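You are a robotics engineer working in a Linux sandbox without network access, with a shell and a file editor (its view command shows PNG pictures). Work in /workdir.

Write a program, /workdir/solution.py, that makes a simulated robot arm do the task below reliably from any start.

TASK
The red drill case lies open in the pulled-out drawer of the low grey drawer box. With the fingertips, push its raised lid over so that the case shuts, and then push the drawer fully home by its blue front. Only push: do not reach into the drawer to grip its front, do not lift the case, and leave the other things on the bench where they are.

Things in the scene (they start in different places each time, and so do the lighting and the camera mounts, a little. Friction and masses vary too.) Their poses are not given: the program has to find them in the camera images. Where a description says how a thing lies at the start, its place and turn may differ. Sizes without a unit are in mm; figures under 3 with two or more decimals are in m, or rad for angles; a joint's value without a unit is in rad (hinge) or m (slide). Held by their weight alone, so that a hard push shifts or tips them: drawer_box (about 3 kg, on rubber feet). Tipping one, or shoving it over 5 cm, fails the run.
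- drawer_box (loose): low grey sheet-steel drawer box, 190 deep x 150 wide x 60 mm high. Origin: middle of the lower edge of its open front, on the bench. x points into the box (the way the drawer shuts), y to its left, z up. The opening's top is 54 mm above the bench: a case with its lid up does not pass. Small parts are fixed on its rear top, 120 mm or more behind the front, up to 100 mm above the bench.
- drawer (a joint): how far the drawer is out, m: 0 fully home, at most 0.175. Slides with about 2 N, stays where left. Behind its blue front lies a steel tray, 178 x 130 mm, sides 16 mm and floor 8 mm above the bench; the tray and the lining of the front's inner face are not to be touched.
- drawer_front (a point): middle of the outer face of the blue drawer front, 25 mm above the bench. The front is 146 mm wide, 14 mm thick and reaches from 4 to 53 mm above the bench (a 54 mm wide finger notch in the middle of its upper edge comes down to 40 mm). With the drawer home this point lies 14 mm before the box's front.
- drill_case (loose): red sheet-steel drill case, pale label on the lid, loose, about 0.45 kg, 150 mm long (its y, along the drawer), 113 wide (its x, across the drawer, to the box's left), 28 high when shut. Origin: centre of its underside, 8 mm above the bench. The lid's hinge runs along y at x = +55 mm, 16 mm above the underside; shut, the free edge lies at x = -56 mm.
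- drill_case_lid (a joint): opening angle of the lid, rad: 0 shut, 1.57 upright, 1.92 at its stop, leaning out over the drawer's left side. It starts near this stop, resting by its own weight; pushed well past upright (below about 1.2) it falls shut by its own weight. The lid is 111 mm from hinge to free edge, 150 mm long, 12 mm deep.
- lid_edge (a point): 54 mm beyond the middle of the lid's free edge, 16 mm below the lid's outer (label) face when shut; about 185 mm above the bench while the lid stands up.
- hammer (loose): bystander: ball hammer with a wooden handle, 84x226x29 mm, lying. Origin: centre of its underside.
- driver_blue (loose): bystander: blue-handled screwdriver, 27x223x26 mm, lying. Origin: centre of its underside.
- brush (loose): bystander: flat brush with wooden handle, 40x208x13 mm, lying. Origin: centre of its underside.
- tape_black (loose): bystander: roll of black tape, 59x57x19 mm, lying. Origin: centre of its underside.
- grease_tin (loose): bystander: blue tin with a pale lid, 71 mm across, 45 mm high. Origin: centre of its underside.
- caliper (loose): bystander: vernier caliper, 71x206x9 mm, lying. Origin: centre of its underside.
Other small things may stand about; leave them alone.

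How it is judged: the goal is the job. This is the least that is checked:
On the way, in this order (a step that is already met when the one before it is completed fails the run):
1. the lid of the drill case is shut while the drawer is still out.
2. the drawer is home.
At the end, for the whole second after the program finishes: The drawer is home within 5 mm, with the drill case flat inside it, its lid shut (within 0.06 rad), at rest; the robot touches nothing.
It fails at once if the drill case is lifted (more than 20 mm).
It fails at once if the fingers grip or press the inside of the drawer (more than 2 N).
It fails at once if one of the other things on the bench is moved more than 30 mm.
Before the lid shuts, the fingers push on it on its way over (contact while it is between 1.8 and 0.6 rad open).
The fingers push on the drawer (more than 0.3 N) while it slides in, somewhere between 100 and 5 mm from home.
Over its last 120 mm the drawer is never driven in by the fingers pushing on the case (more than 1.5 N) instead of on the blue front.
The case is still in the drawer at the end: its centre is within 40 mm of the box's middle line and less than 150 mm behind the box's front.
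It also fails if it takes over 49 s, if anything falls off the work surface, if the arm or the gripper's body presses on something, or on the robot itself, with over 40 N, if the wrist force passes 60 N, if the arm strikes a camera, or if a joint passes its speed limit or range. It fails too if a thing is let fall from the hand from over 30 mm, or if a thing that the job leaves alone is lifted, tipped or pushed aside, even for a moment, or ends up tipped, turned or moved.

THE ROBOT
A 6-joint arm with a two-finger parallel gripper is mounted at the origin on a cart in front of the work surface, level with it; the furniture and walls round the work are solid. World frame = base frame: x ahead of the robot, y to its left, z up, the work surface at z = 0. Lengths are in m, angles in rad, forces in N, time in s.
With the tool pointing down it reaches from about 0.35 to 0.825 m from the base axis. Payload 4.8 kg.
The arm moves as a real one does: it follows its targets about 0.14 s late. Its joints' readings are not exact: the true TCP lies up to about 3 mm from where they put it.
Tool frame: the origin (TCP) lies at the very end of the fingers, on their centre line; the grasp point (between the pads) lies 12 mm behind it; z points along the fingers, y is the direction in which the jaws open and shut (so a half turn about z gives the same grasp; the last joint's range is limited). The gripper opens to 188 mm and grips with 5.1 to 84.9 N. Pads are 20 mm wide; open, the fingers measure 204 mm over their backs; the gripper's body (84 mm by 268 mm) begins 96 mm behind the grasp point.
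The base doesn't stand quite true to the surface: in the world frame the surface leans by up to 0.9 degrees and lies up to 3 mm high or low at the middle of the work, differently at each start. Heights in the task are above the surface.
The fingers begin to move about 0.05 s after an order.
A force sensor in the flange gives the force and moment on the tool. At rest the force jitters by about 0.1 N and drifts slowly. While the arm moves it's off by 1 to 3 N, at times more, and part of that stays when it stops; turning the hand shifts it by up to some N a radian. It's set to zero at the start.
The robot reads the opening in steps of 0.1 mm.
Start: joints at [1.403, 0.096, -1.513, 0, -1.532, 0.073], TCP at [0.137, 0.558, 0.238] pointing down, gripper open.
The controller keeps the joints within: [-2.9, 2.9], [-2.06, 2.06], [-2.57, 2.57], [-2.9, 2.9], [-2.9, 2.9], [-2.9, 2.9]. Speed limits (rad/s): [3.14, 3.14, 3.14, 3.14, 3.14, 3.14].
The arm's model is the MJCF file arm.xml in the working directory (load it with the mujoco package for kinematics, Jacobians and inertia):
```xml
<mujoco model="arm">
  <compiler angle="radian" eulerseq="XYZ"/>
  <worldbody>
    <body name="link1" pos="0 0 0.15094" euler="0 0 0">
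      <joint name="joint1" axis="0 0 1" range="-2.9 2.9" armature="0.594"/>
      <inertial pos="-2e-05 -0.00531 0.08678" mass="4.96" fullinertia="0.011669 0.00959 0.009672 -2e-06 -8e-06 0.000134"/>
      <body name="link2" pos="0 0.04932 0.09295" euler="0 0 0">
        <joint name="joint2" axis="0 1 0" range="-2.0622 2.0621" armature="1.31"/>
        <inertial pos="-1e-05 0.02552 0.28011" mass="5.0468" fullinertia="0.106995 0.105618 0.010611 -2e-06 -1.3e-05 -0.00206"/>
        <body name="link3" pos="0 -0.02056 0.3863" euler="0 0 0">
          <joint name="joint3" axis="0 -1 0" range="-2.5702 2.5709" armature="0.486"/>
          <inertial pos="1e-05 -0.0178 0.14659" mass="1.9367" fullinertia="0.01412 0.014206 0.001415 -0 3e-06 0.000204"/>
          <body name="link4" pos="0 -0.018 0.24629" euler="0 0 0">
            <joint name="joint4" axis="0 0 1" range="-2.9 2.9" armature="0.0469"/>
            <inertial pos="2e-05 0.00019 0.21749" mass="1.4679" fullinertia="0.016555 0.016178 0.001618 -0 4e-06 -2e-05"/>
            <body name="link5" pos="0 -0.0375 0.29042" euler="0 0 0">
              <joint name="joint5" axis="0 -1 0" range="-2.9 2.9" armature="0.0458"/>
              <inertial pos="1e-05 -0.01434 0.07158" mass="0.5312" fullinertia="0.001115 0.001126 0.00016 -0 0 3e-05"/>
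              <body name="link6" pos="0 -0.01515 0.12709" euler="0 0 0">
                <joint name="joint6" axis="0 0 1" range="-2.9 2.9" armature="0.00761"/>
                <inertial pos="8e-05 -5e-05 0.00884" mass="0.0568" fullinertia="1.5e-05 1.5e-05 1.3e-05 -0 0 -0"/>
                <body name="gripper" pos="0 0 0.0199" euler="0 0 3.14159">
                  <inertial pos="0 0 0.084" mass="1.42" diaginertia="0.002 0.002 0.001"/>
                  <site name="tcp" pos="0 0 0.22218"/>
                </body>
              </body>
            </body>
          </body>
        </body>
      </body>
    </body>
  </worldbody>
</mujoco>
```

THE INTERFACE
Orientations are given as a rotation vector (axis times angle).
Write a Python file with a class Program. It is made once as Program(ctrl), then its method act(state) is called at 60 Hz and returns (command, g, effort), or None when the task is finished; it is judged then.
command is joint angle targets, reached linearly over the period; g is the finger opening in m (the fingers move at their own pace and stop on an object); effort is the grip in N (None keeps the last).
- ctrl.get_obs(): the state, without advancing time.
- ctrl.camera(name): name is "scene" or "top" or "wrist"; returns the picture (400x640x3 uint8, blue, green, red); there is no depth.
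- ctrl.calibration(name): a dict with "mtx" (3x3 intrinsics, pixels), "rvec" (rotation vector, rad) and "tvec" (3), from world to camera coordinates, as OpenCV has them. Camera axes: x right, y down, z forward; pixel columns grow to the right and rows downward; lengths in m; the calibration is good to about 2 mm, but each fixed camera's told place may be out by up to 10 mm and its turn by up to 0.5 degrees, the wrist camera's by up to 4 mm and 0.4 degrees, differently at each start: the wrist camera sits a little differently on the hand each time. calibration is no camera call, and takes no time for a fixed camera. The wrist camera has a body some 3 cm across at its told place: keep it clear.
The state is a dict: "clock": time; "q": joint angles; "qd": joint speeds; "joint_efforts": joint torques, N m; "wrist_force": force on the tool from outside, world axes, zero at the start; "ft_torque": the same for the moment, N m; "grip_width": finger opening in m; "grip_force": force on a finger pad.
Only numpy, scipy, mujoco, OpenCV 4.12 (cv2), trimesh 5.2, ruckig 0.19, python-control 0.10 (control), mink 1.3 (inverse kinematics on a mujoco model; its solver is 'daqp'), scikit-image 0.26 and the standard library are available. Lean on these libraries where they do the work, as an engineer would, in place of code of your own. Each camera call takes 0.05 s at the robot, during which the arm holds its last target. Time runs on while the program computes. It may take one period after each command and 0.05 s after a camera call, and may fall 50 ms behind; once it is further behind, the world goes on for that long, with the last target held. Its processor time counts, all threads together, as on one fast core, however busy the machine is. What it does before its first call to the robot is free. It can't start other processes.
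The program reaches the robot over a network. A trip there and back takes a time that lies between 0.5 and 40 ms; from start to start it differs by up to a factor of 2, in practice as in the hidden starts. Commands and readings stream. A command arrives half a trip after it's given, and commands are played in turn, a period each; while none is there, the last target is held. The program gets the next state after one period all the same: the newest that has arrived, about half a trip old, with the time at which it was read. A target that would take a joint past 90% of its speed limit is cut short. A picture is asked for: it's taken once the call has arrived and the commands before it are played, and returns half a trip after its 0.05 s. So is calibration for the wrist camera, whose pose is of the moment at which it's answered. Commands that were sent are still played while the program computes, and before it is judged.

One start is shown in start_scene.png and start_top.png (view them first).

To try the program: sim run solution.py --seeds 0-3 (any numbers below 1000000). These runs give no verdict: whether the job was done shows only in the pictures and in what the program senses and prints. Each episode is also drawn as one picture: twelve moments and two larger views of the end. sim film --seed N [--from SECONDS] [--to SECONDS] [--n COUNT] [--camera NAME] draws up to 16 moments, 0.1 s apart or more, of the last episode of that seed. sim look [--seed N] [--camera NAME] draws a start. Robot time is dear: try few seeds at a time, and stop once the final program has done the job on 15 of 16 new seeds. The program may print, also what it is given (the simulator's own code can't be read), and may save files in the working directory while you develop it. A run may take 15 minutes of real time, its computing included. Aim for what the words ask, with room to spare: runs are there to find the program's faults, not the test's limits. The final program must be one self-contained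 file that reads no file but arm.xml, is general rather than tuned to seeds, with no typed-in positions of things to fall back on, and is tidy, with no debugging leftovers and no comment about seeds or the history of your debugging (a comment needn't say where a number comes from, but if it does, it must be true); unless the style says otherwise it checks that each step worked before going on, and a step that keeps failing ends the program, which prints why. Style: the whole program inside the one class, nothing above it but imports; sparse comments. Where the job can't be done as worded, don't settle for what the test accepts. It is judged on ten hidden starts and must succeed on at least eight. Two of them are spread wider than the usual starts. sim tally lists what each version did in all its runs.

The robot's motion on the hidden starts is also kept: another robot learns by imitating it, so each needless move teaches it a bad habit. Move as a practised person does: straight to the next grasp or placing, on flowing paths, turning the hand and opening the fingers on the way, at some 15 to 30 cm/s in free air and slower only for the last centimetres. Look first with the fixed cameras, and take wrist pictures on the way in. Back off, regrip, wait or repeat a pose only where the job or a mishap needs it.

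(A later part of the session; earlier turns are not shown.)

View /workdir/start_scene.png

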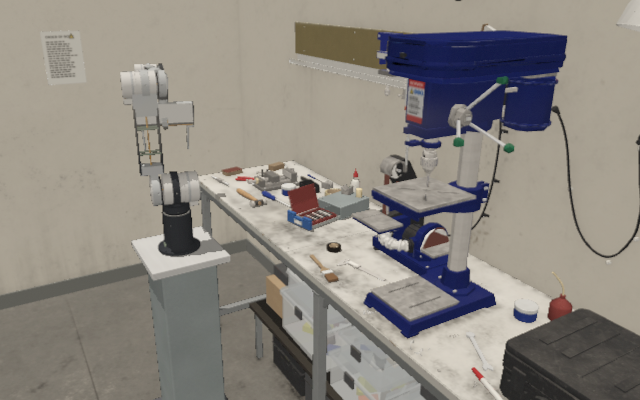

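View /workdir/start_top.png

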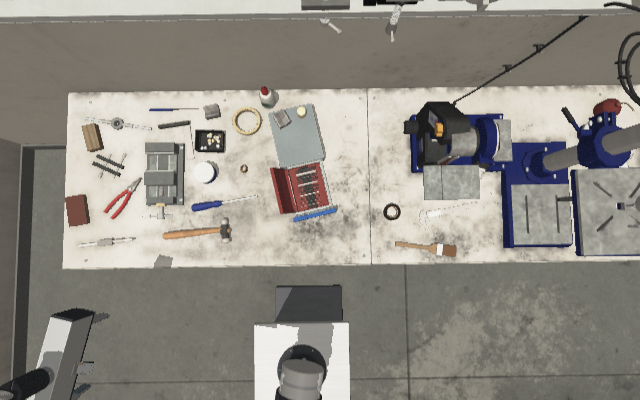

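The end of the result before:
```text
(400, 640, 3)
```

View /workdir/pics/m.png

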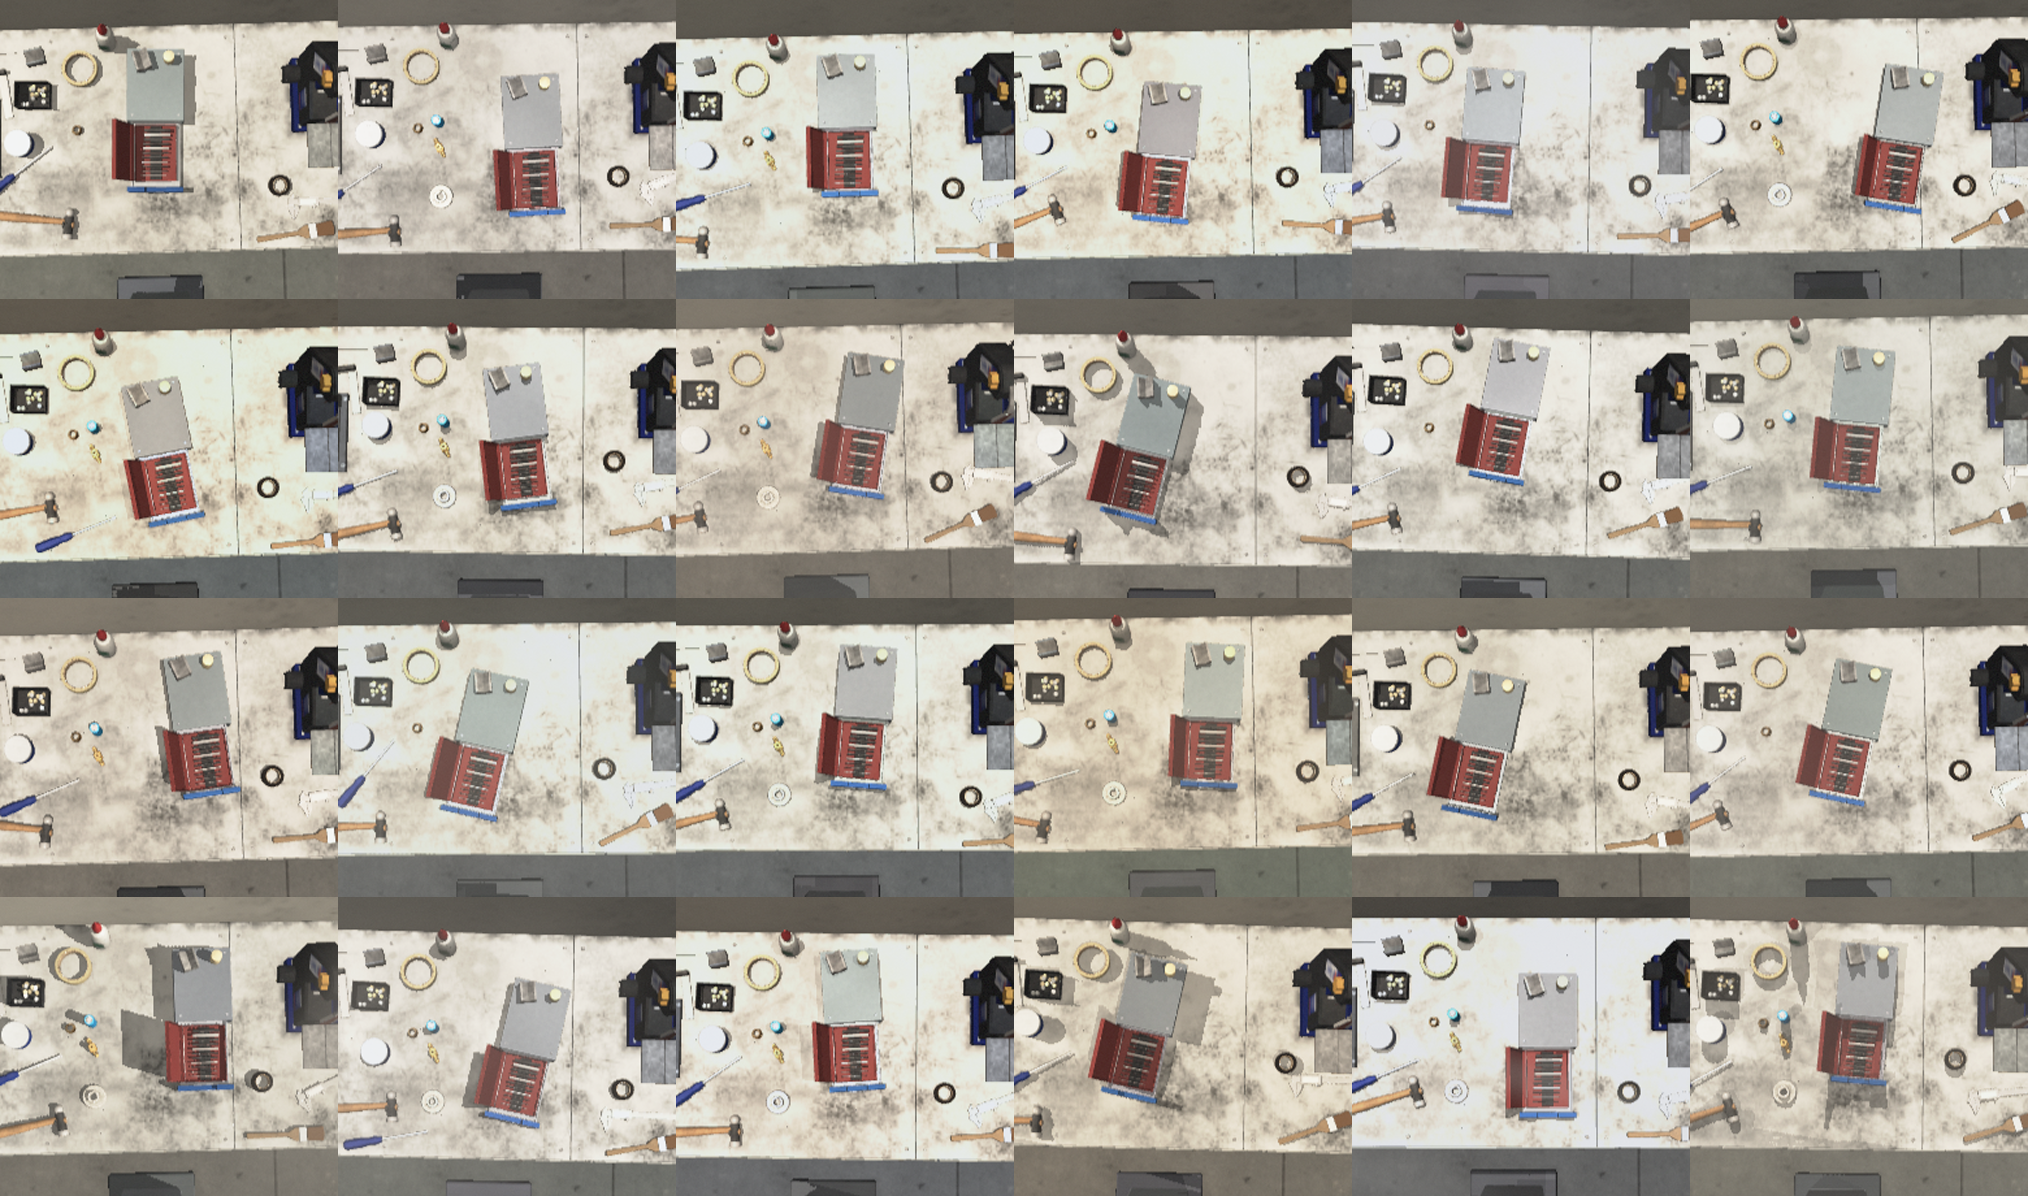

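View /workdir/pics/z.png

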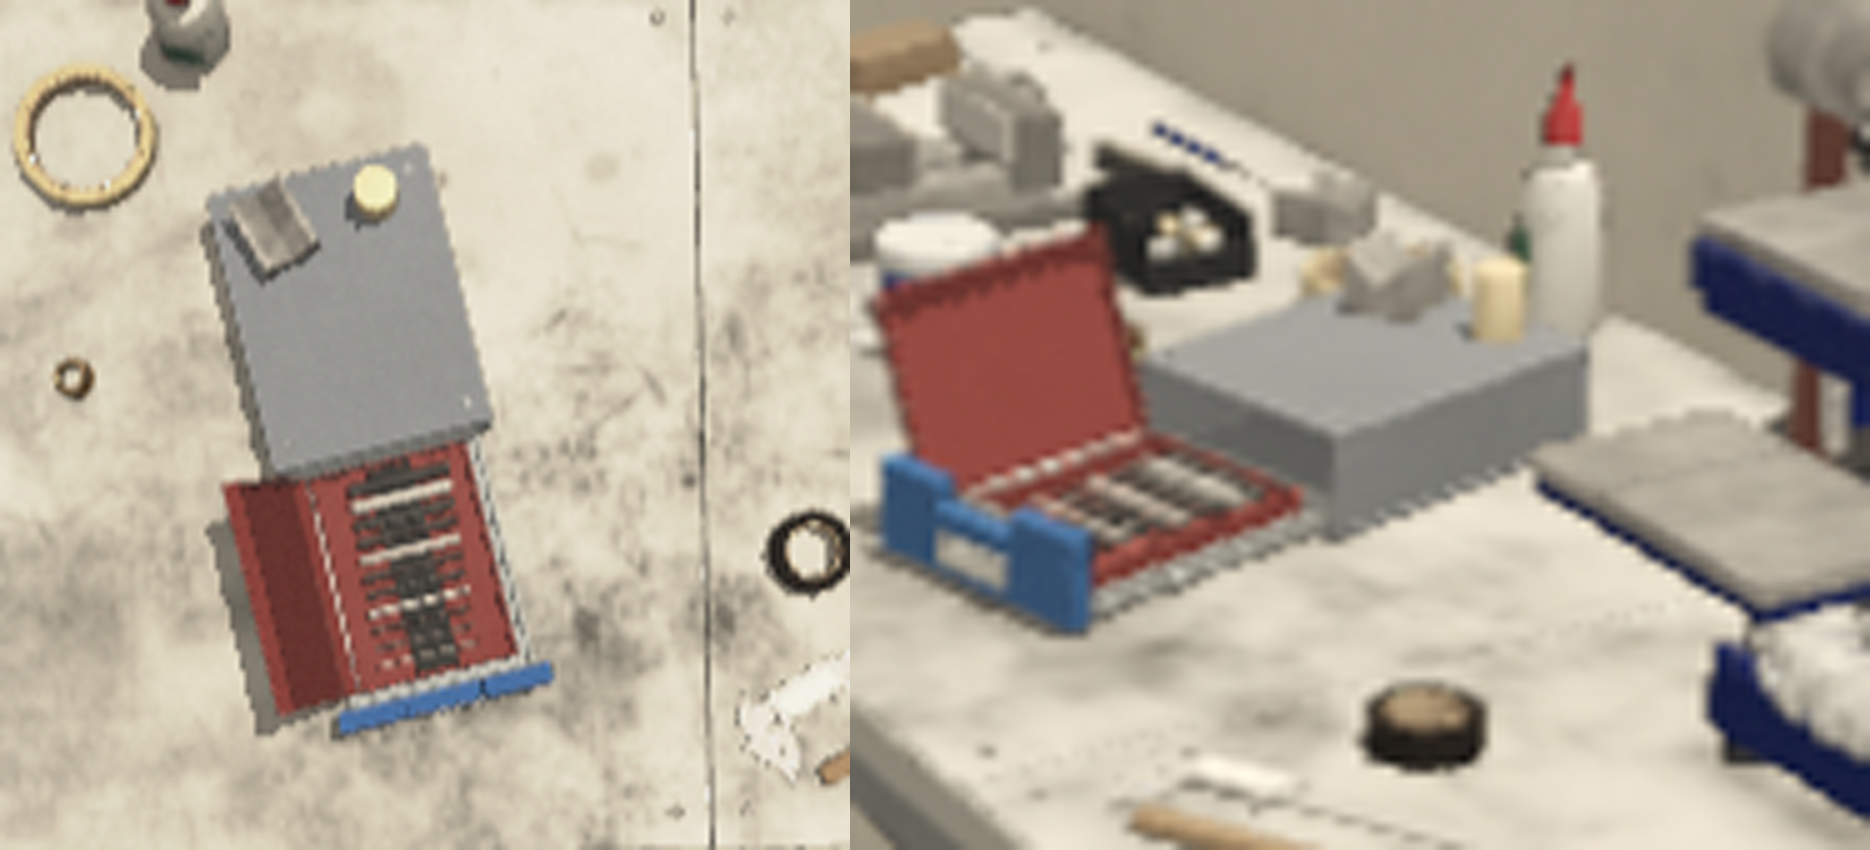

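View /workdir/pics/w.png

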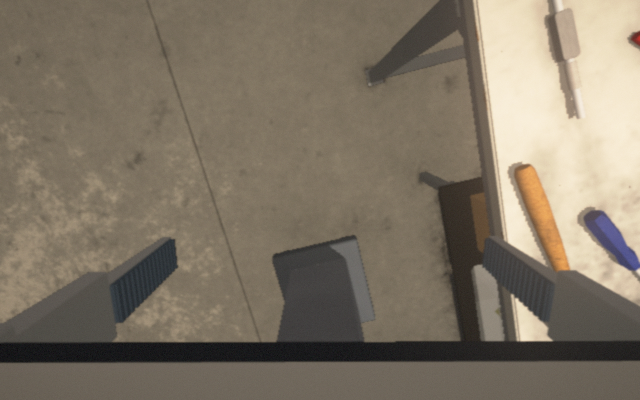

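```bash
cd /workdir; cat > dev/g.py <<'E'
import cv2,numpy as np,pickle,glob,mujoco
np.set_printoptions(precision=4,suppress=True)
m=mujoco.MjModel.from_xml_path('arm.xml');D=mujoco.MjData(m)
for f in sorted(glob.glob('data/cap*')):
    d=pickle.load(open(f,'rb'));D.qpos[:]=d['obs']['q'];mujoco.mj_kinematics(m,D)
    p=D.site_xpos[0];R=D.site_xmat[0].reshape(3,3);print(p,R)
    c=d['wrist_cal'];Rc=cv2.Rodrigues(c['rvec'])[0];C=-Rc.T@c['tvec']
    print('cam',R.T@(C-p),R.T@Rc.T)
    def bp(u,v,z,c=d['top_cal']):
        Rc=cv2.Rodrigues(c['rvec'])[0];C=-Rc.T@c['tvec'];r=Rc.T@np.linalg.inv(c['mtx'])@[u,v,1];return C+r*(z-C[2])/r[2]
    print(bp(319,219,.05),bp(320,265,0),bp(165,170,.05),bp(420,150,0))
    for n in('top','scene'):
        c=d[n+'_cal'];print(-cv2.Rodrigues(c['rvec'])[0].T@c['tvec'])
out=[]
for s in range(2,26):
    im=cv2.imread(f'data/top_{s}.png');h=cv2.cvtColor(im,cv2.COLOR_BGR2HSV)
    b=(h[...,0]>98)&(h[...,0]<113)&(h[...,1]>90)&(h[...,2]>70)
    r=((h[...,0]<8)|(h[...,0]>172))&(h[...,1]>90)
    r2=r.copy();r2[:120]=0;r2[:,:240]=0;r2[:,400:]=0;b2=b.copy();b2[:180]=0;b2[:,:260]=0;b2[:,400:]=0
    print(s,np.percentile(h[b2],[10,50,90],axis=0).T.ravel(),np.percentile(h[r2],[10,50,90],axis=0).T.ravel())
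    o=im//3;o[b]=(255,128,0);o[r]=(0,0,255);out.append(o[60:300])
cv2.imwrite('pics/m.png',np.vstack([np.hstack(out[i*3:i*3+3]) for i in range(4)]))
E
python dev/g.py
```

View /workdir/pics/m.png

```text
[0.1336 0.5604 0.2354] [[ 0.2358  0.9718 -0.0047]
 [ 0.9718 -0.2358 -0.0007]
 [-0.0018 -0.0044 -1.    ]]
cam [ 0.0773 -0.0062 -0.202 ] [[-0.0001 -0.9703 -0.2421]
 [ 1.     -0.0002  0.0001]
 [-0.0002 -0.2421  0.9703]]
[ 0.4466 -0.047   0.05  ] [ 0.2874 -0.0474  0.    ] [0.6184 0.4592 0.05  ] [ 0.6752 -0.3988  0.    ]
[ 0.497  -0.0467  1.4361]
[-0.4917 -1.8917  0.9276]
[0.1354 0.5575 0.232 ] [[ 0.2394  0.9709 -0.0057]
 [ 0.9709 -0.2394 -0.0064]
 [-0.0076 -0.004  -1.    ]]
cam [ 0.0773 -0.0062 -0.202 ] [[-0.0001 -0.9702 -0.2421]
 [ 1.     -0.0001  0.0001]
 [-0.0001 -0.2421  0.9702]]
[ 0.4847 -0.0357  0.05  ] [ 0.327  -0.0386  0.    ] [0.6492 0.4816 0.05  ] [ 0.7239 -0.3858  0.    ]
[ 0.4847 -0.0508  1.4461]
[-0.5208 -1.9196  0.9019]
2 [108.  108.  109.  113.4 142.  146.  113.  147.  157. ] [  1.6   3.    4.  110.  128.  139.   63.   86.  157. ]
3 [108.  109.  110.  106.2 149.  151.  168.  193.  201. ] [  1.   2.   3. 110. 127. 137.  88. 139. 154.]
4 [107.  107.  108.  109.8 146.  148.  153.  205.  210.2] [  2.   3.   3. 113. 134. 143.  85. 149. 170.]
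5 [108. 108. 109. 115. 147. 149. 181. 205. 211.] [  2.   3.   3. 116. 137. 146.  93. 150. 175.]
6 [109.  110.  110.  101.  118.  120.  153.3 168.  172.7] [  2.   2.   3. 100. 109. 114. 148. 164. 170.]
7 [108.  108.  109.  112.2 147.  150.  158.4 187.  192. ] [  2.   2.   3. 111. 132. 142.  85. 143. 160.]
8 [107.  107.  108.  107.9 143.  145.  154.1 171.  178. ] [  2.   3.   4. 117. 139. 149.  84. 154. 174.]
9 [108.  108.  109.  105.7 148.  150.  132.  179.  185. ] [  2.    3.    3.  114.7 133.  144.   87.  140.  162. ]
10 [108.  109.  109.  105.2 125.  128.  155.8 178.  184. ] [  3.   3.   4. 101. 112. 121. 112. 140. 155.]
11 [108.  108.  109.  119.5 143.  147.  115.  172.  178.5] [  1.    2.    3.  110.  126.  137.   72.   96.5 153. ]
12 [107.  108.  108.  125.  147.  149.  126.  174.5 181. ] [  2.   2.   3. 112. 132. 140.  90. 137. 159.]
13 [109. 109. 110. 104. 125. 128. 150. 167. 171.] [  3.    3.    4.   93.  107.  115.  103.  138.5 152. ]
14 [107. 108. 108. 115. 143. 145. 148. 176. 186.] [  2.   3.   3. 112. 132. 142.  98. 137. 155.]
15 [108.  109.  109.  101.  119.  121.7 166.3 180.  185. ] [  3.   3.   4.  97. 113. 117. 137. 162. 174.]
16 [108.  108.  109.  119.3 150.  152.  138.1 192.  198. ] [  2.    3.    3.  112.  133.  143.   90.6 142.  164. ]
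17 [108.  108.  109.   97.2 109.  111.  142.2 156.  159. ] [  4.   4.   6.  94. 117. 125. 101. 149. 162.]
18 [108.  108.  108.7 109.5 142.  144.7 137.3 152.  159. ] [  2.   3.   4. 110. 130. 139.  84. 130. 155.]
19 [108. 108. 109. 106. 127. 131. 160. 182. 189.] [  3.   3.   4.  95. 110. 120. 104. 142. 158.]
20 [108.  108.  109.  104.4 138.  142.  141.  155.  160. ] [  2.   2.   3. 107. 126. 138.  87. 133. 152.]
21 [109.  109.  110.  106.9 129.  133.  165.  192.  199. ] [  2.   3.   3.  96. 109. 114. 129. 152. 164.]
22 [107. 107. 108. 113. 144. 147. 140. 178. 183.] [  2.   3.   3. 117. 135. 145.  79. 147. 171.]
23 [107.  107.  108.  116.8 139.  141.  111.8 157.  163. ] [  2.   3.   4. 109. 129. 139.  80.  96. 137.]
24 [108.  108.  109.  104.5 140.  149.  153.  202.  209. ] [  2.   2.   3.  97. 112. 127.  92. 167. 180.]
25 [108.  108.  109.   97.  112.  115.  132.6 158.  163.8] [  3.   3.   4.  94. 110. 120. 123. 142. 156.]
```

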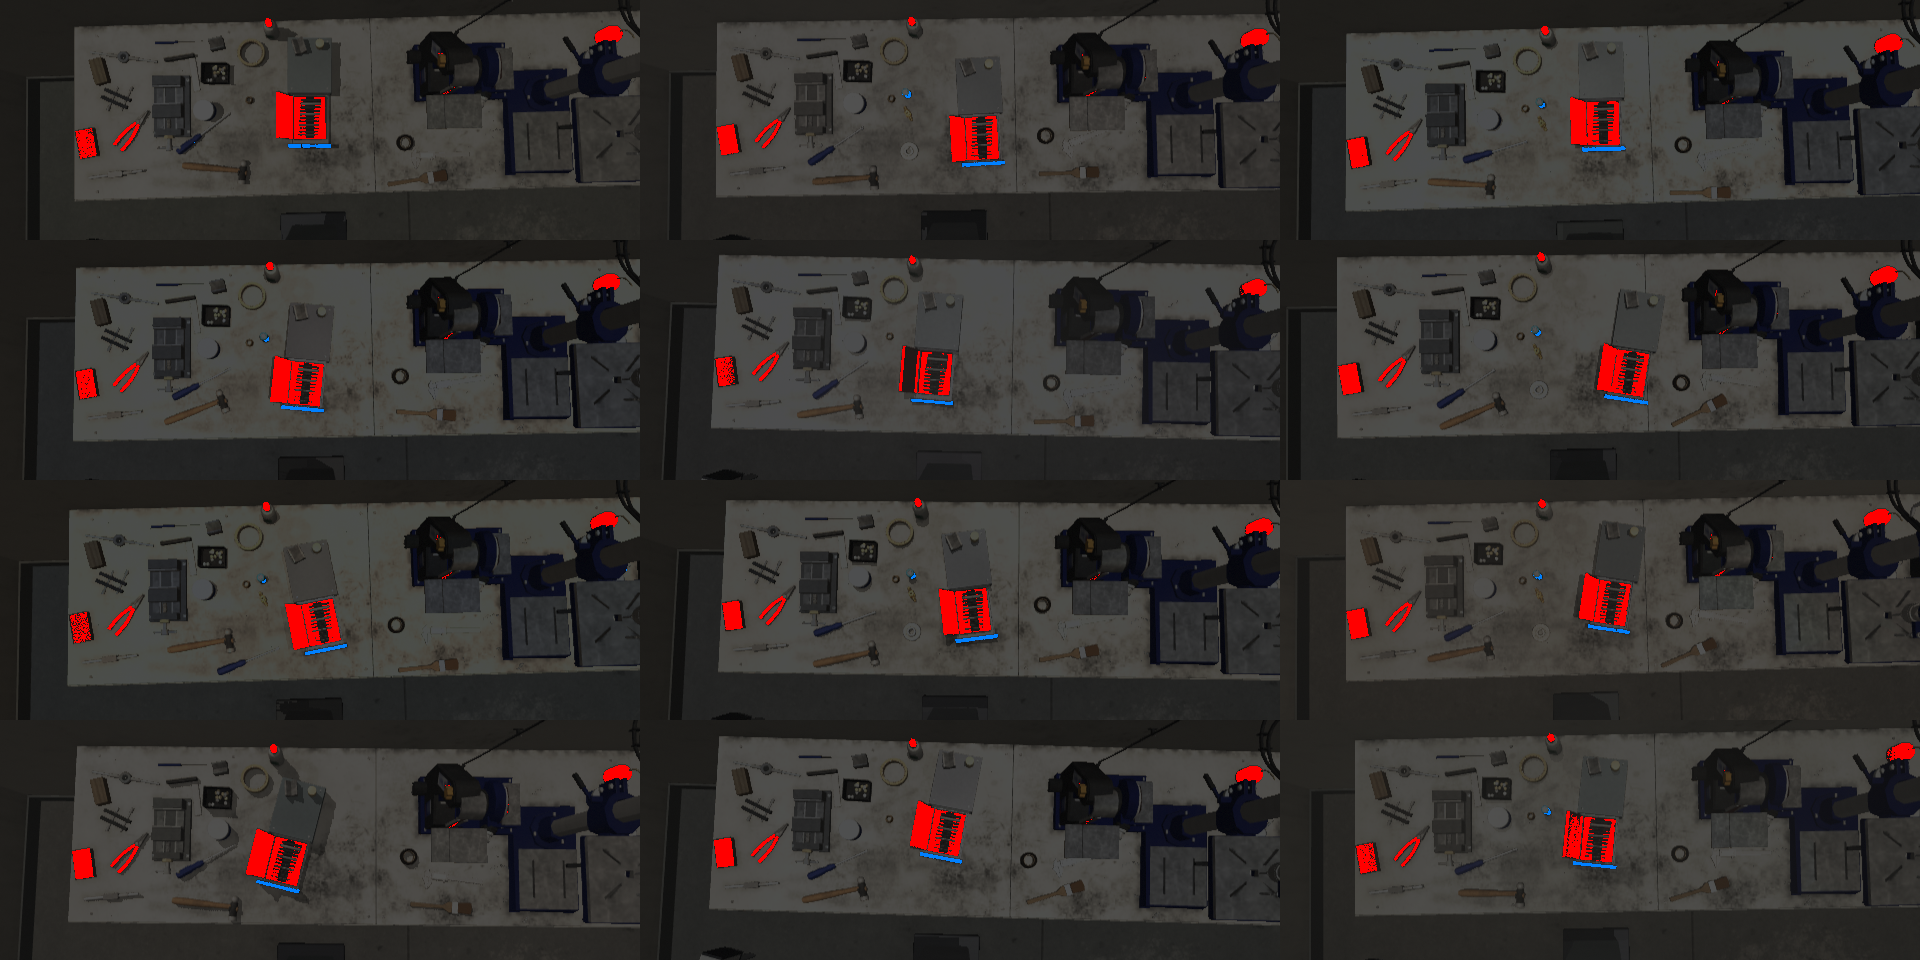

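```bash
cd /workdir; cat > dev/v0.py <<'E'
import cv2, mink, mujoco, numpy as np, pickle, os, time
from scipy.interpolate import BSpline
from scipy.spatial.transform import Rotation
class Program:
    DT=1/60
    def __init__(self, ctrl):
        self.ctrl=ctrl
        self.model=mujoco.MjModel.from_xml_path("arm.xml"); self.data=mujoco.MjData(self.model)
        self.config=mink.Configuration(self.model)
        self.task=mink.FrameTask("tcp","site",1.0,0.5)
        self.limits=[mink.ConfigurationLimit(self.model)]
        self.log=dict(t=[],pics=[])
        self.script=self.run()
    def act(self,state):
        self.state=state
        q=next(self.script,None)
        if q is None:
            pickle.dump(self.log,open("data/run_%d_%d.pkl"%(time.time(),os.getpid()),"wb")); return None
        self.log['t'].append(np.r_[state['clock'],self.fk(state['q'])[0],self.target,state['wrist_force'],state['grip_width']])
        return q,0.0,20.0
    def fk(self,q):
        self.data.qpos[:]=q; mujoco.mj_kinematics(self.model,self.data)
        return self.data.site_xpos[0].copy(), self.data.site_xmat[0].reshape(3,3).copy()
    def command(self,pose):
        self.target=pose
        rot=mink.SO3.from_z_radians(pose[3])@mink.SO3.from_x_radians(np.pi)
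        self.task.set_target(mink.SE3.from_rotation_and_translation(rot,pose[:3]))
        for _ in range(2):
            self.config.integrate_inplace(mink.solve_ik(self.config,[self.task],self.DT,"daqp",1e-6,limits=self.limits),self.DT)
        return self.config.q.copy()
    def snap(self,n):
        a=self.state; im=self.ctrl.camera(n); b=self.ctrl.get_obs()
        self.log['pics'].append((n,im,a,b,self.ctrl.calibration(n) if n!='wrist' else None)); return im
    def w(self,x,y,z):
        c,s=np.cos(self.f[2]),np.sin(self.f[2])
        return np.array([self.f[0]+c*x-s*y,self.f[1]+s*x+c*y,z,self.f[2]])
    def plan(self,pts,speeds,vend=0):
        pts=np.array(pts);n=len(pts);k=min(3,n-1)
        kn=np.r_[[0]*k,np.linspace(0,1,n-k+1),[1]*k]
        u=np.linspace(0,1,400)
        P=BSpline(kn,pts,k)(u); v=BSpline(kn,np.array(speeds,float),k)(u)
        d=np.diff(P[:,:3],axis=0); ds=np.linalg.norm(d,axis=1)+1e-9
        curv=np.linalg.norm(np.diff(d/ds[:,None],axis=0),axis=1)/ds[1:]
        v[1:-1]=np.minimum(v[1:-1],np.sqrt(0.7/(curv+1e-6))); v[0]=0;v[-1]=vend
        s=np.r_[0,np.cumsum(ds)]*2*0.6
        v2=np.minimum.accumulate(v**2-s)+s
        v2=np.minimum.accumulate((v2+s)[::-1])[::-1]-s
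        v=np.sqrt(np.maximum(v2,0)); t=np.r_[0,np.cumsum(2*ds/(v[1:]+v[:-1]))]
        T=np.arange(self.DT,t[-1]+self.DT,self.DT)
        return np.stack([np.interp(T,t,c) for c in P.T],1)
    def run(self):
        im=self.snap('top'); cal=self.ctrl.calibration('top')
        self.log['wcal']=(self.ctrl.calibration('wrist'),self.ctrl.get_obs()['q'])
        h=cv2.cvtColor(im,cv2.COLOR_BGR2HSV)
        b=cv2.inRange(h,(100,70,90),(113,255,255))
        n,l,st,ce=cv2.connectedComponentsWithStats(b); i=1+np.argmax(st[1:,4]); v,u=np.nonzero(l==i)
        R=cv2.Rodrigues(cal['rvec'])[0];C=-R.T@cal['tvec']
        r=np.c_[u,v,np.ones(len(u))]@np.linalg.inv(cal['mtx']).T@R
        p=(C+r*((.048-C[2])/r[:,2:]))[:,:2]; m=p.mean(0); a=np.linalg.svd(p-m,full_matrices=False)[2][1]; a*=np.sign(a[0])
        self.f=np.r_[m-.007*a,np.arctan2(a[1],a[0])]; print(self.f); self.log['f']=self.f
        self.config.update(self.state['q']); p,R=self.fk(self.state['q']); p0=np.r_[p,np.arctan2(R[1,0],R[0,0])]
        w=self.w
        A=w(.06,.27,.17); mid=(p0+A)/2; mid[2]=.23
        path=self.plan([p0,mid,A,w(.09,.17,.105),w(.095,.11,.105),w(.095,.05,.105),w(.095,-.01,.105),w(.05,-.03,.11),w(-.02,-.01,.105),w(-.055,0,.06),w(-.05,0,.025),w(-.025,0,.025)],
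            [.3,.3,.3,.15,.1,.14,.16,.22,.22,.2,.1,.06],.06)
        marks=[lambda y,x,z:y<.24,lambda y,x,z:y<.16,lambda y,x,z:x<0,lambda y,x,z:z<.06]
        for q in path:
            yield self.command(q)
            c,s=np.cos(self.f[2]),np.sin(self.f[2]);d=q[:2]-self.f[:2]
            if marks and marks[0](-s*d[0]+c*d[1],c*d[0]+s*d[1],q[2]): marks.pop(0); self.snap('wrist')
        x=-.025; v=.06; F=[]
        ax=np.r_[np.cos(self.f[2]),np.sin(self.f[2]),0]
        while x<.19:
            vt=.06 if x<.005 else min(.15,np.sqrt(.025**2+2*.4*max(.135-x,0)))
            v=min(vt,v+.5*self.DT); x+=v*self.DT
            yield self.command(w(x,0,.025))
            F.append(-self.state['wrist_force']@ax)
            if F[-1]-F[0]>9: break
        print('stop',x)
        for q in self.plan([self.target,w(x-.04,0,.025),w(x-.06,0,.1)],[.2]*3): yield self.command(q)
        self.snap('wrist')
        for i in range(20): yield self.command(q)
        self.snap('wrist'); self.snap('top')
E
sim run dev/v0.py --seeds 0-1; ls pics data | grep -v top_
```

```text
seed 0: ran (10.57 s)
  peaks (forces smoothed over 0.04 s; joint_speed as a share of its limit): {'wrist_N': 14.67, 'joint_speed': 0.18}
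  printed:
    [ 0.47711931  0.0010138  -0.07904382]
    stop 0.15923130413893619
seed 1: ran (10.62 s)
  peaks (forces smoothed over 0.04 s; joint_speed as a share of its limit): {'wrist_N': 14.0, 'joint_speed': 0.19}
  printed:
    [ 0.43903186 -0.04676233  0.2278935 ]
    stop 0.16506463747226965
seed 0 drawn, picture: /workdir/pics/film_4_0.png
seed 1 drawn, picture: /workdir/pics/film_4_1.png
2 run
data:
cap00_942.pkl
cap01_941.pkl
run_1799214142_1334.pkl
run_1799214142_1335.pkl

pics:
film_4_0.png
film_4_1.png
look_1.png
look_10.png
look_11.png
look_12.png
look_13.png
look_14.png
look_15.png
look_16.png
look_17.png
look_18.png
look_19.png
look_2.png
look_20.png
look_21.png
look_22.png
look_23.png
look_24.png
look_25.png
look_3.png
look_4.png
look_5.png
look_6.png
look_7.png
look_8.png
look_9.png
m.png
w.png
z.png
```

```bash
cd /workdir; cat > dev/v.py <<'E'
import cv2,numpy as np,pickle,glob
np.set_printoptions(precision=4,suppress=True,linewidth=150)
rows=[]
for f in sorted(glob.glob('data/run*')):
    d=pickle.load(open(f,'rb'))
    ims=[p[1] for p in d['pics'] if p[0]=='wrist'];rows+=[np.hstack(ims[:3]),np.hstack(ims[3:6])]
    print([(p[2]['clock'],p[3]['clock']) for p in d['pics']])
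T=np.array(d['t']);f=d['f'];c,s=np.cos(f[2]),np.sin(f[2]);R=np.array([[c,-s,0],[s,c,0],[0,0,1]])
o=np.r_[f[:2],0]
for r in list(T[:-110:8])+list(T[-110::3]): print(round(r[0],2),(r[1:4]-o)@R,(r[4:7]-o)@R,(r[8:11]@R).round(1),r[11].round(3))
cv2.imwrite('pics/m.png',np.vstack(rows))
E
python dev/v.py
```

View /workdir/pics/m.png

View /workdir/pics/film_4_0.png

```text
[(0.0, 0.05), (2.175, 2.225), (2.7083, 2.7583), (4.5083, 4.5583), (4.8917, 4.95), (8.7833, 8.8333), (9.1667, 9.2167), (9.1667, 9.275)]
[(0.0, 0.05), (2.0083, 2.0583), (2.5417, 2.6), (4.3333, 4.3833), (4.7167, 4.7667), (8.8333, 8.8917), (9.225, 9.275), (9.225, 9.325)]
0.0 [-0.1603  0.6604  0.2354] [-0.1598  0.6594  0.2353] [0. 0. 0.] 0.188
0.19 [-0.1602  0.6606  0.2353] [-0.1554  0.6516  0.2351] [0.5 1.3 0.1] 0.177
0.32 [-0.1578  0.6548  0.2345] [-0.1482  0.639   0.2346] [0.1 1.1 0.6] 0.146
0.46 [-0.1496  0.6405  0.2343] [-0.1346  0.6149  0.2336] [-1.2  1.1 -0. ] 0.114
0.59 [-0.1353  0.6162  0.2337] [-0.1162  0.5822  0.2316] [-0.8  1.3 -0. ] 0.082
0.72 [-0.117   0.5845  0.2322] [-0.0966  0.5475  0.2288] [-1.1  0.2 -2.3] 0.049
0.86 [-0.0974  0.5502  0.2296] [-0.0771  0.5128  0.2251] [-2.1  0.6 -1. ] 0.017
0.99 [-0.0779  0.5156  0.226 ] [-0.0578  0.4783  0.2204] [-1.3 -0.2  0.1] 0.001
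1.12 [-0.0585  0.4811  0.2215] [-0.0386  0.4439  0.2146] [-2.1  0.3 -0.3] 0.0
1.26 [-0.0393  0.4467  0.2158] [-0.0198  0.4099  0.2076] [-1.9  1.1 -0.1] 0.0
1.39 [-0.0204  0.4127  0.2088] [-0.0014  0.3763  0.1991] [-1.4  0.4 -0. ] 0.0
1.52 [-0.0021  0.3792  0.2004] [0.0162 0.3434 0.1892] [-2.4  0.4  0.5] 0.0
1.66 [0.0157 0.3463 0.1926] [0.0328 0.3115 0.1778] [-3.2  1.8 -0.5] 0.0
1.79 [0.0322 0.3143 0.1822] [0.0478 0.2809 0.1655] [-4.7  2.1  0.8] 0.0
1.92 [0.0474 0.2836 0.1701] [0.0608 0.2519 0.1526] [-2.6  0.4  0.7] 0.0
2.11 [0.0643 0.2442 0.1534] [0.0715 0.2253 0.1396] [-4.   1.5 -1. ] 0.0
2.24 [0.0701 0.2242 0.144 ] [0.0795 0.2012 0.1274] [-2.1  0.2  0.2] 0.0
2.38 [0.0773 0.2012 0.1323] [0.0852 0.1797 0.1171] [-3.6  2.   0.6] 0.0
2.51 [0.0831 0.1783 0.122 ] [0.0891 0.1601 0.1102] [-3.9  1.8  0.2] 0.0
2.7 [0.0883 0.155  0.1129] [0.0917 0.1423 0.1065] [-3.9 -1.1  1.1] 0.0
2.83 [0.0904 0.1441 0.1078] [0.0933 0.1259 0.1052] [-3.3  0.7  0.3] 0.0
2.97 [0.0905 0.1269 0.1038] [0.0942 0.1103 0.105 ] [-4.6  1.3 -0.1] 0.0
3.1 [0.0922 0.111  0.1037] [0.0946 0.095  0.105 ] [-4.2  1.1 -0.2] 0.0
3.23 [0.0937 0.0959 0.1044] [0.0949 0.0791 0.105 ] [-4.3  3.5  1. ] 0.0
3.37 [0.0948 0.0811 0.105 ] [0.095  0.0623 0.105 ] [-4.5  3.1  1.5] 0.0
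3.5 [0.095  0.0639 0.105 ] [0.095  0.0444 0.105 ] [-3.8  2.8  0.4] 0.0
3.63 [0.095  0.0457 0.1049] [0.0944 0.0252 0.1051] [-3.6  2.8  0.6] 0.0
3.77 [0.0947 0.0264 0.1044] [0.091  0.0051 0.1054] [-3.1  3.4 -1.8] 0.0
3.9 [0.0921 0.006  0.105 ] [ 0.0799 -0.0126  0.1066] [-4.1  2.1 -0. ] 0.0
4.03 [ 0.0843 -0.0127  0.1067] [ 0.0587 -0.0222  0.1081] [-2.3  1.6 -0. ] 0.0
4.17 [ 0.0609 -0.0257  0.1081] [ 0.0309 -0.0222  0.1079] [-4.1 -1.6 -0.1] 0.0
4.3 [ 0.0343 -0.0262  0.1085] [ 0.0027 -0.0164  0.1041] [-2.7  0.4  0.2] 0.0
4.48 [-0.     -0.0193  0.1041] [-0.0229 -0.0092  0.0933] [-3.2  0.4  0.9] 0.0
4.62 [-0.0206 -0.0134  0.0944] [-0.0415 -0.0038  0.0736] [-3.2  0.6  1.1] 0.0
4.8 [-0.046  -0.006   0.0686] [-0.0495 -0.001   0.0509] [-4.6  1.4 -0.9] 0.0
4.93 [-0.0496 -0.0048  0.0534] [-0.0465 -0.0002  0.0339] [-6.3  0.8  0.6] 0.0
5.07 [-0.046  -0.003   0.0377] [-0.0362 -0.      0.0265] [-5.2  0.5 -0.1] 0.0
5.2 [-0.0405 -0.0006  0.0262] [-0.0268 -0.      0.025 ] [-6.9  1.8  0.4] 0.0
5.33 [-0.0294 -0.0003  0.0245] [-0.019  0.     0.025] [-4.4  0.9 -0.2] 0.0
5.47 [-0.0202 -0.0001  0.0247] [-0.011  0.     0.025] [-4.4  0.8  0.1] 0.0
5.6 [-0.0118 -0.      0.0249] [-0.003 -0.     0.025] [-4.6  1.5 -0.3] 0.0
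5.73 [-0.0041 -0.      0.0249] [0.005 0.    0.025] [-8.1  1.6  2.4] 0.0
5.87 [ 0.0037 -0.0001  0.0247] [0.018 0.    0.025] [-6.7  0.2  0.9] 0.0
6.0 [ 0.0169 -0.0001  0.0246] [ 0.0376 -0.      0.025 ] [-8.7 -0.5  0.3] 0.0
6.13 [ 0.0354 -0.0002  0.0244] [0.0576 0.     0.025 ] [-6.1  0.6 -1.5] 0.0
6.27 [ 0.0552 -0.0002  0.0242] [ 0.0776 -0.      0.025 ] [-7.   0.3 -1. ] 0.0
6.4 [ 0.0757 -0.0003  0.0239] [0.0976 0.     0.025 ] [-6.6  1.2 -1.3] 0.0
6.53 [ 0.0964 -0.0004  0.0238] [0.117 0.    0.025] [-6.3  0.7 -2.4] 0.0
6.67 [ 0.1154 -0.0004  0.0237] [ 0.1301 -0.      0.025 ] [-6.3  0.1 -1. ] 0.0
6.8 [ 0.129  -0.0003  0.0241] [ 0.1359 -0.      0.025 ] [-5.1  0.9 -2.5] 0.0
6.93 [ 0.1354 -0.0001  0.0246] [ 0.1392 -0.      0.025 ] [-5.6  0.6 -1.6] 0.0
7.07 [ 0.1389 -0.0001  0.0247] [0.1426 0.     0.025 ] [-5.5 -0.3 -1.7] 0.0
7.2 [ 0.1423 -0.      0.0249] [0.1459 0.     0.025 ] [-6.3  0.2 -1.8] 0.0
7.33 [ 0.1457 -0.      0.0249] [0.1492 0.     0.025 ] [-6.2  0.4 -1.5] 0.0
7.38 [ 0.1469 -0.      0.0249] [0.1505 0.     0.025 ] [-6.2  0.1 -1.4] 0.0
7.43 [ 0.1482 -0.      0.0249] [0.1517 0.     0.025 ] [-5.8  0.4 -1.4] 0.0
7.48 [ 0.1494 -0.      0.0249] [0.153 0.    0.025] [-6.1  0.5 -1.6] 0.0
7.53 [ 0.1506 -0.      0.0249] [0.1542 0.     0.025 ] [-6.2  0.5 -2. ] 0.0
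7.58 [ 0.152 -0.     0.025] [ 0.1555 -0.      0.025 ] [-6.2  0.4 -1.4] 0.0
7.63 [ 0.1532 -0.      0.025 ] [0.1567 0.     0.025 ] [-5.7  0.6 -1.7] 0.0
7.68 [ 0.1545 -0.      0.025 ] [0.158 0.    0.025] [-5.7 -0.3 -1.3] 0.0
7.73 [ 0.1557 -0.      0.025 ] [0.1592 0.     0.025 ] [-5.7  0.3 -1.1] 0.0
7.78 [ 0.1569 -0.      0.025 ] [0.1605 0.     0.025 ] [-5.9 -0.2 -1.3] 0.0
7.83 [ 0.1582 -0.      0.025 ] [ 0.1617 -0.      0.025 ] [-6.1  0.6 -1.3] 0.0
7.88 [ 0.1594 -0.      0.025 ] [ 0.163 -0.     0.025] [-5.3  0.  -1.6] 0.0
7.93 [ 0.1595 -0.      0.0249] [ 0.1642 -0.      0.025 ] [-9.9  0.   1.8] 0.0
7.98 [0.1595 0.     0.0249] [0.1649 0.     0.025 ] [-13.1  -0.2   4.6] 0.0
8.03 [0.1595 0.     0.0249] [0.1637 0.     0.025 ] [-15.7   0.2   7. ] 0.0
8.08 [0.1595 0.     0.0249] [ 0.161  -0.      0.0252] [-16.5   0.4   8.2] 0.0
8.13 [0.1595 0.     0.0249] [0.1568 0.     0.0258] [-16.1   0.5   7.1] 0.0
8.18 [0.1595 0.     0.0249] [0.1513 0.     0.0274] [-12.3  -0.2   5.8] 0.0
8.23 [0.1593 0.0002 0.0251] [ 0.1447 -0.      0.0306] [-3.8 -0.3 -1.6] 0.0
8.28 [0.1593 0.001  0.0263] [0.1377 0.     0.0357] [-4.1  1.1 -0.4] 0.0
8.33 [0.1554 0.002  0.029 ] [0.1308 0.     0.0428] [-3.1  0.5 -1. ] 0.0
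8.38 [0.1495 0.0029 0.0328] [0.1249 0.     0.0509] [-3.2  0.9 -0.6] 0.0
8.43 [0.1428 0.0036 0.0385] [0.12   0.     0.0596] [-3.   1.2 -1.3] 0.0
8.48 [0.1357 0.0041 0.0456] [0.1157 0.     0.0686] [-2.7  1.2 -1.5] 0.0
8.53 [0.1287 0.0043 0.0536] [ 0.1122 -0.      0.0772] [-5.9  1.2 -0.8] 0.0
8.58 [0.1242 0.0042 0.0621] [0.1097 0.     0.0845] [-3.6  1.4 -1. ] 0.0
8.63 [0.1205 0.0041 0.0708] [0.1078 0.     0.0904] [-4.2  1.3  0.4] 0.0
8.68 [0.1174 0.0041 0.0787] [0.1065 0.     0.0949] [-3.6  0.9 -0.4] 0.0
8.73 [0.1146 0.0039 0.0855] [ 0.1056 -0.      0.098 ] [-3.2  0.5 -0.1] 0.0
8.78 [0.112  0.0035 0.0909] [0.1052 0.     0.0997] [-3.5  1.   0.1] 0.0
8.83 [0.11   0.003  0.0948] [0.1051 0.     0.1   ] [-4.1  0.3  0.8] 0.0
8.94 [0.1073 0.0019 0.099 ] [0.1051 0.     0.1   ] [-4.3  0.7 -0.1] 0.0
8.99 [0.1065 0.0015 0.0994] [0.1051 0.     0.1   ] [-3.7  1.  -0.5] 0.0
9.04 [0.1059 0.0011 0.0995] [0.1051 0.     0.1   ] [-3.6  0.7 -0.7] 0.0
9.09 [0.1056 0.0008 0.0996] [0.1051 0.     0.1   ] [-3.6  0.6 -0.5] 0.0
9.14 [0.1054 0.0006 0.0997] [0.1051 0.     0.1   ] [-3.4  0.8 -0.1] 0.0
9.19 [0.1053 0.0004 0.0997] [0.1051 0.     0.1   ] [-3.5  0.6  0. ] 0.0
```

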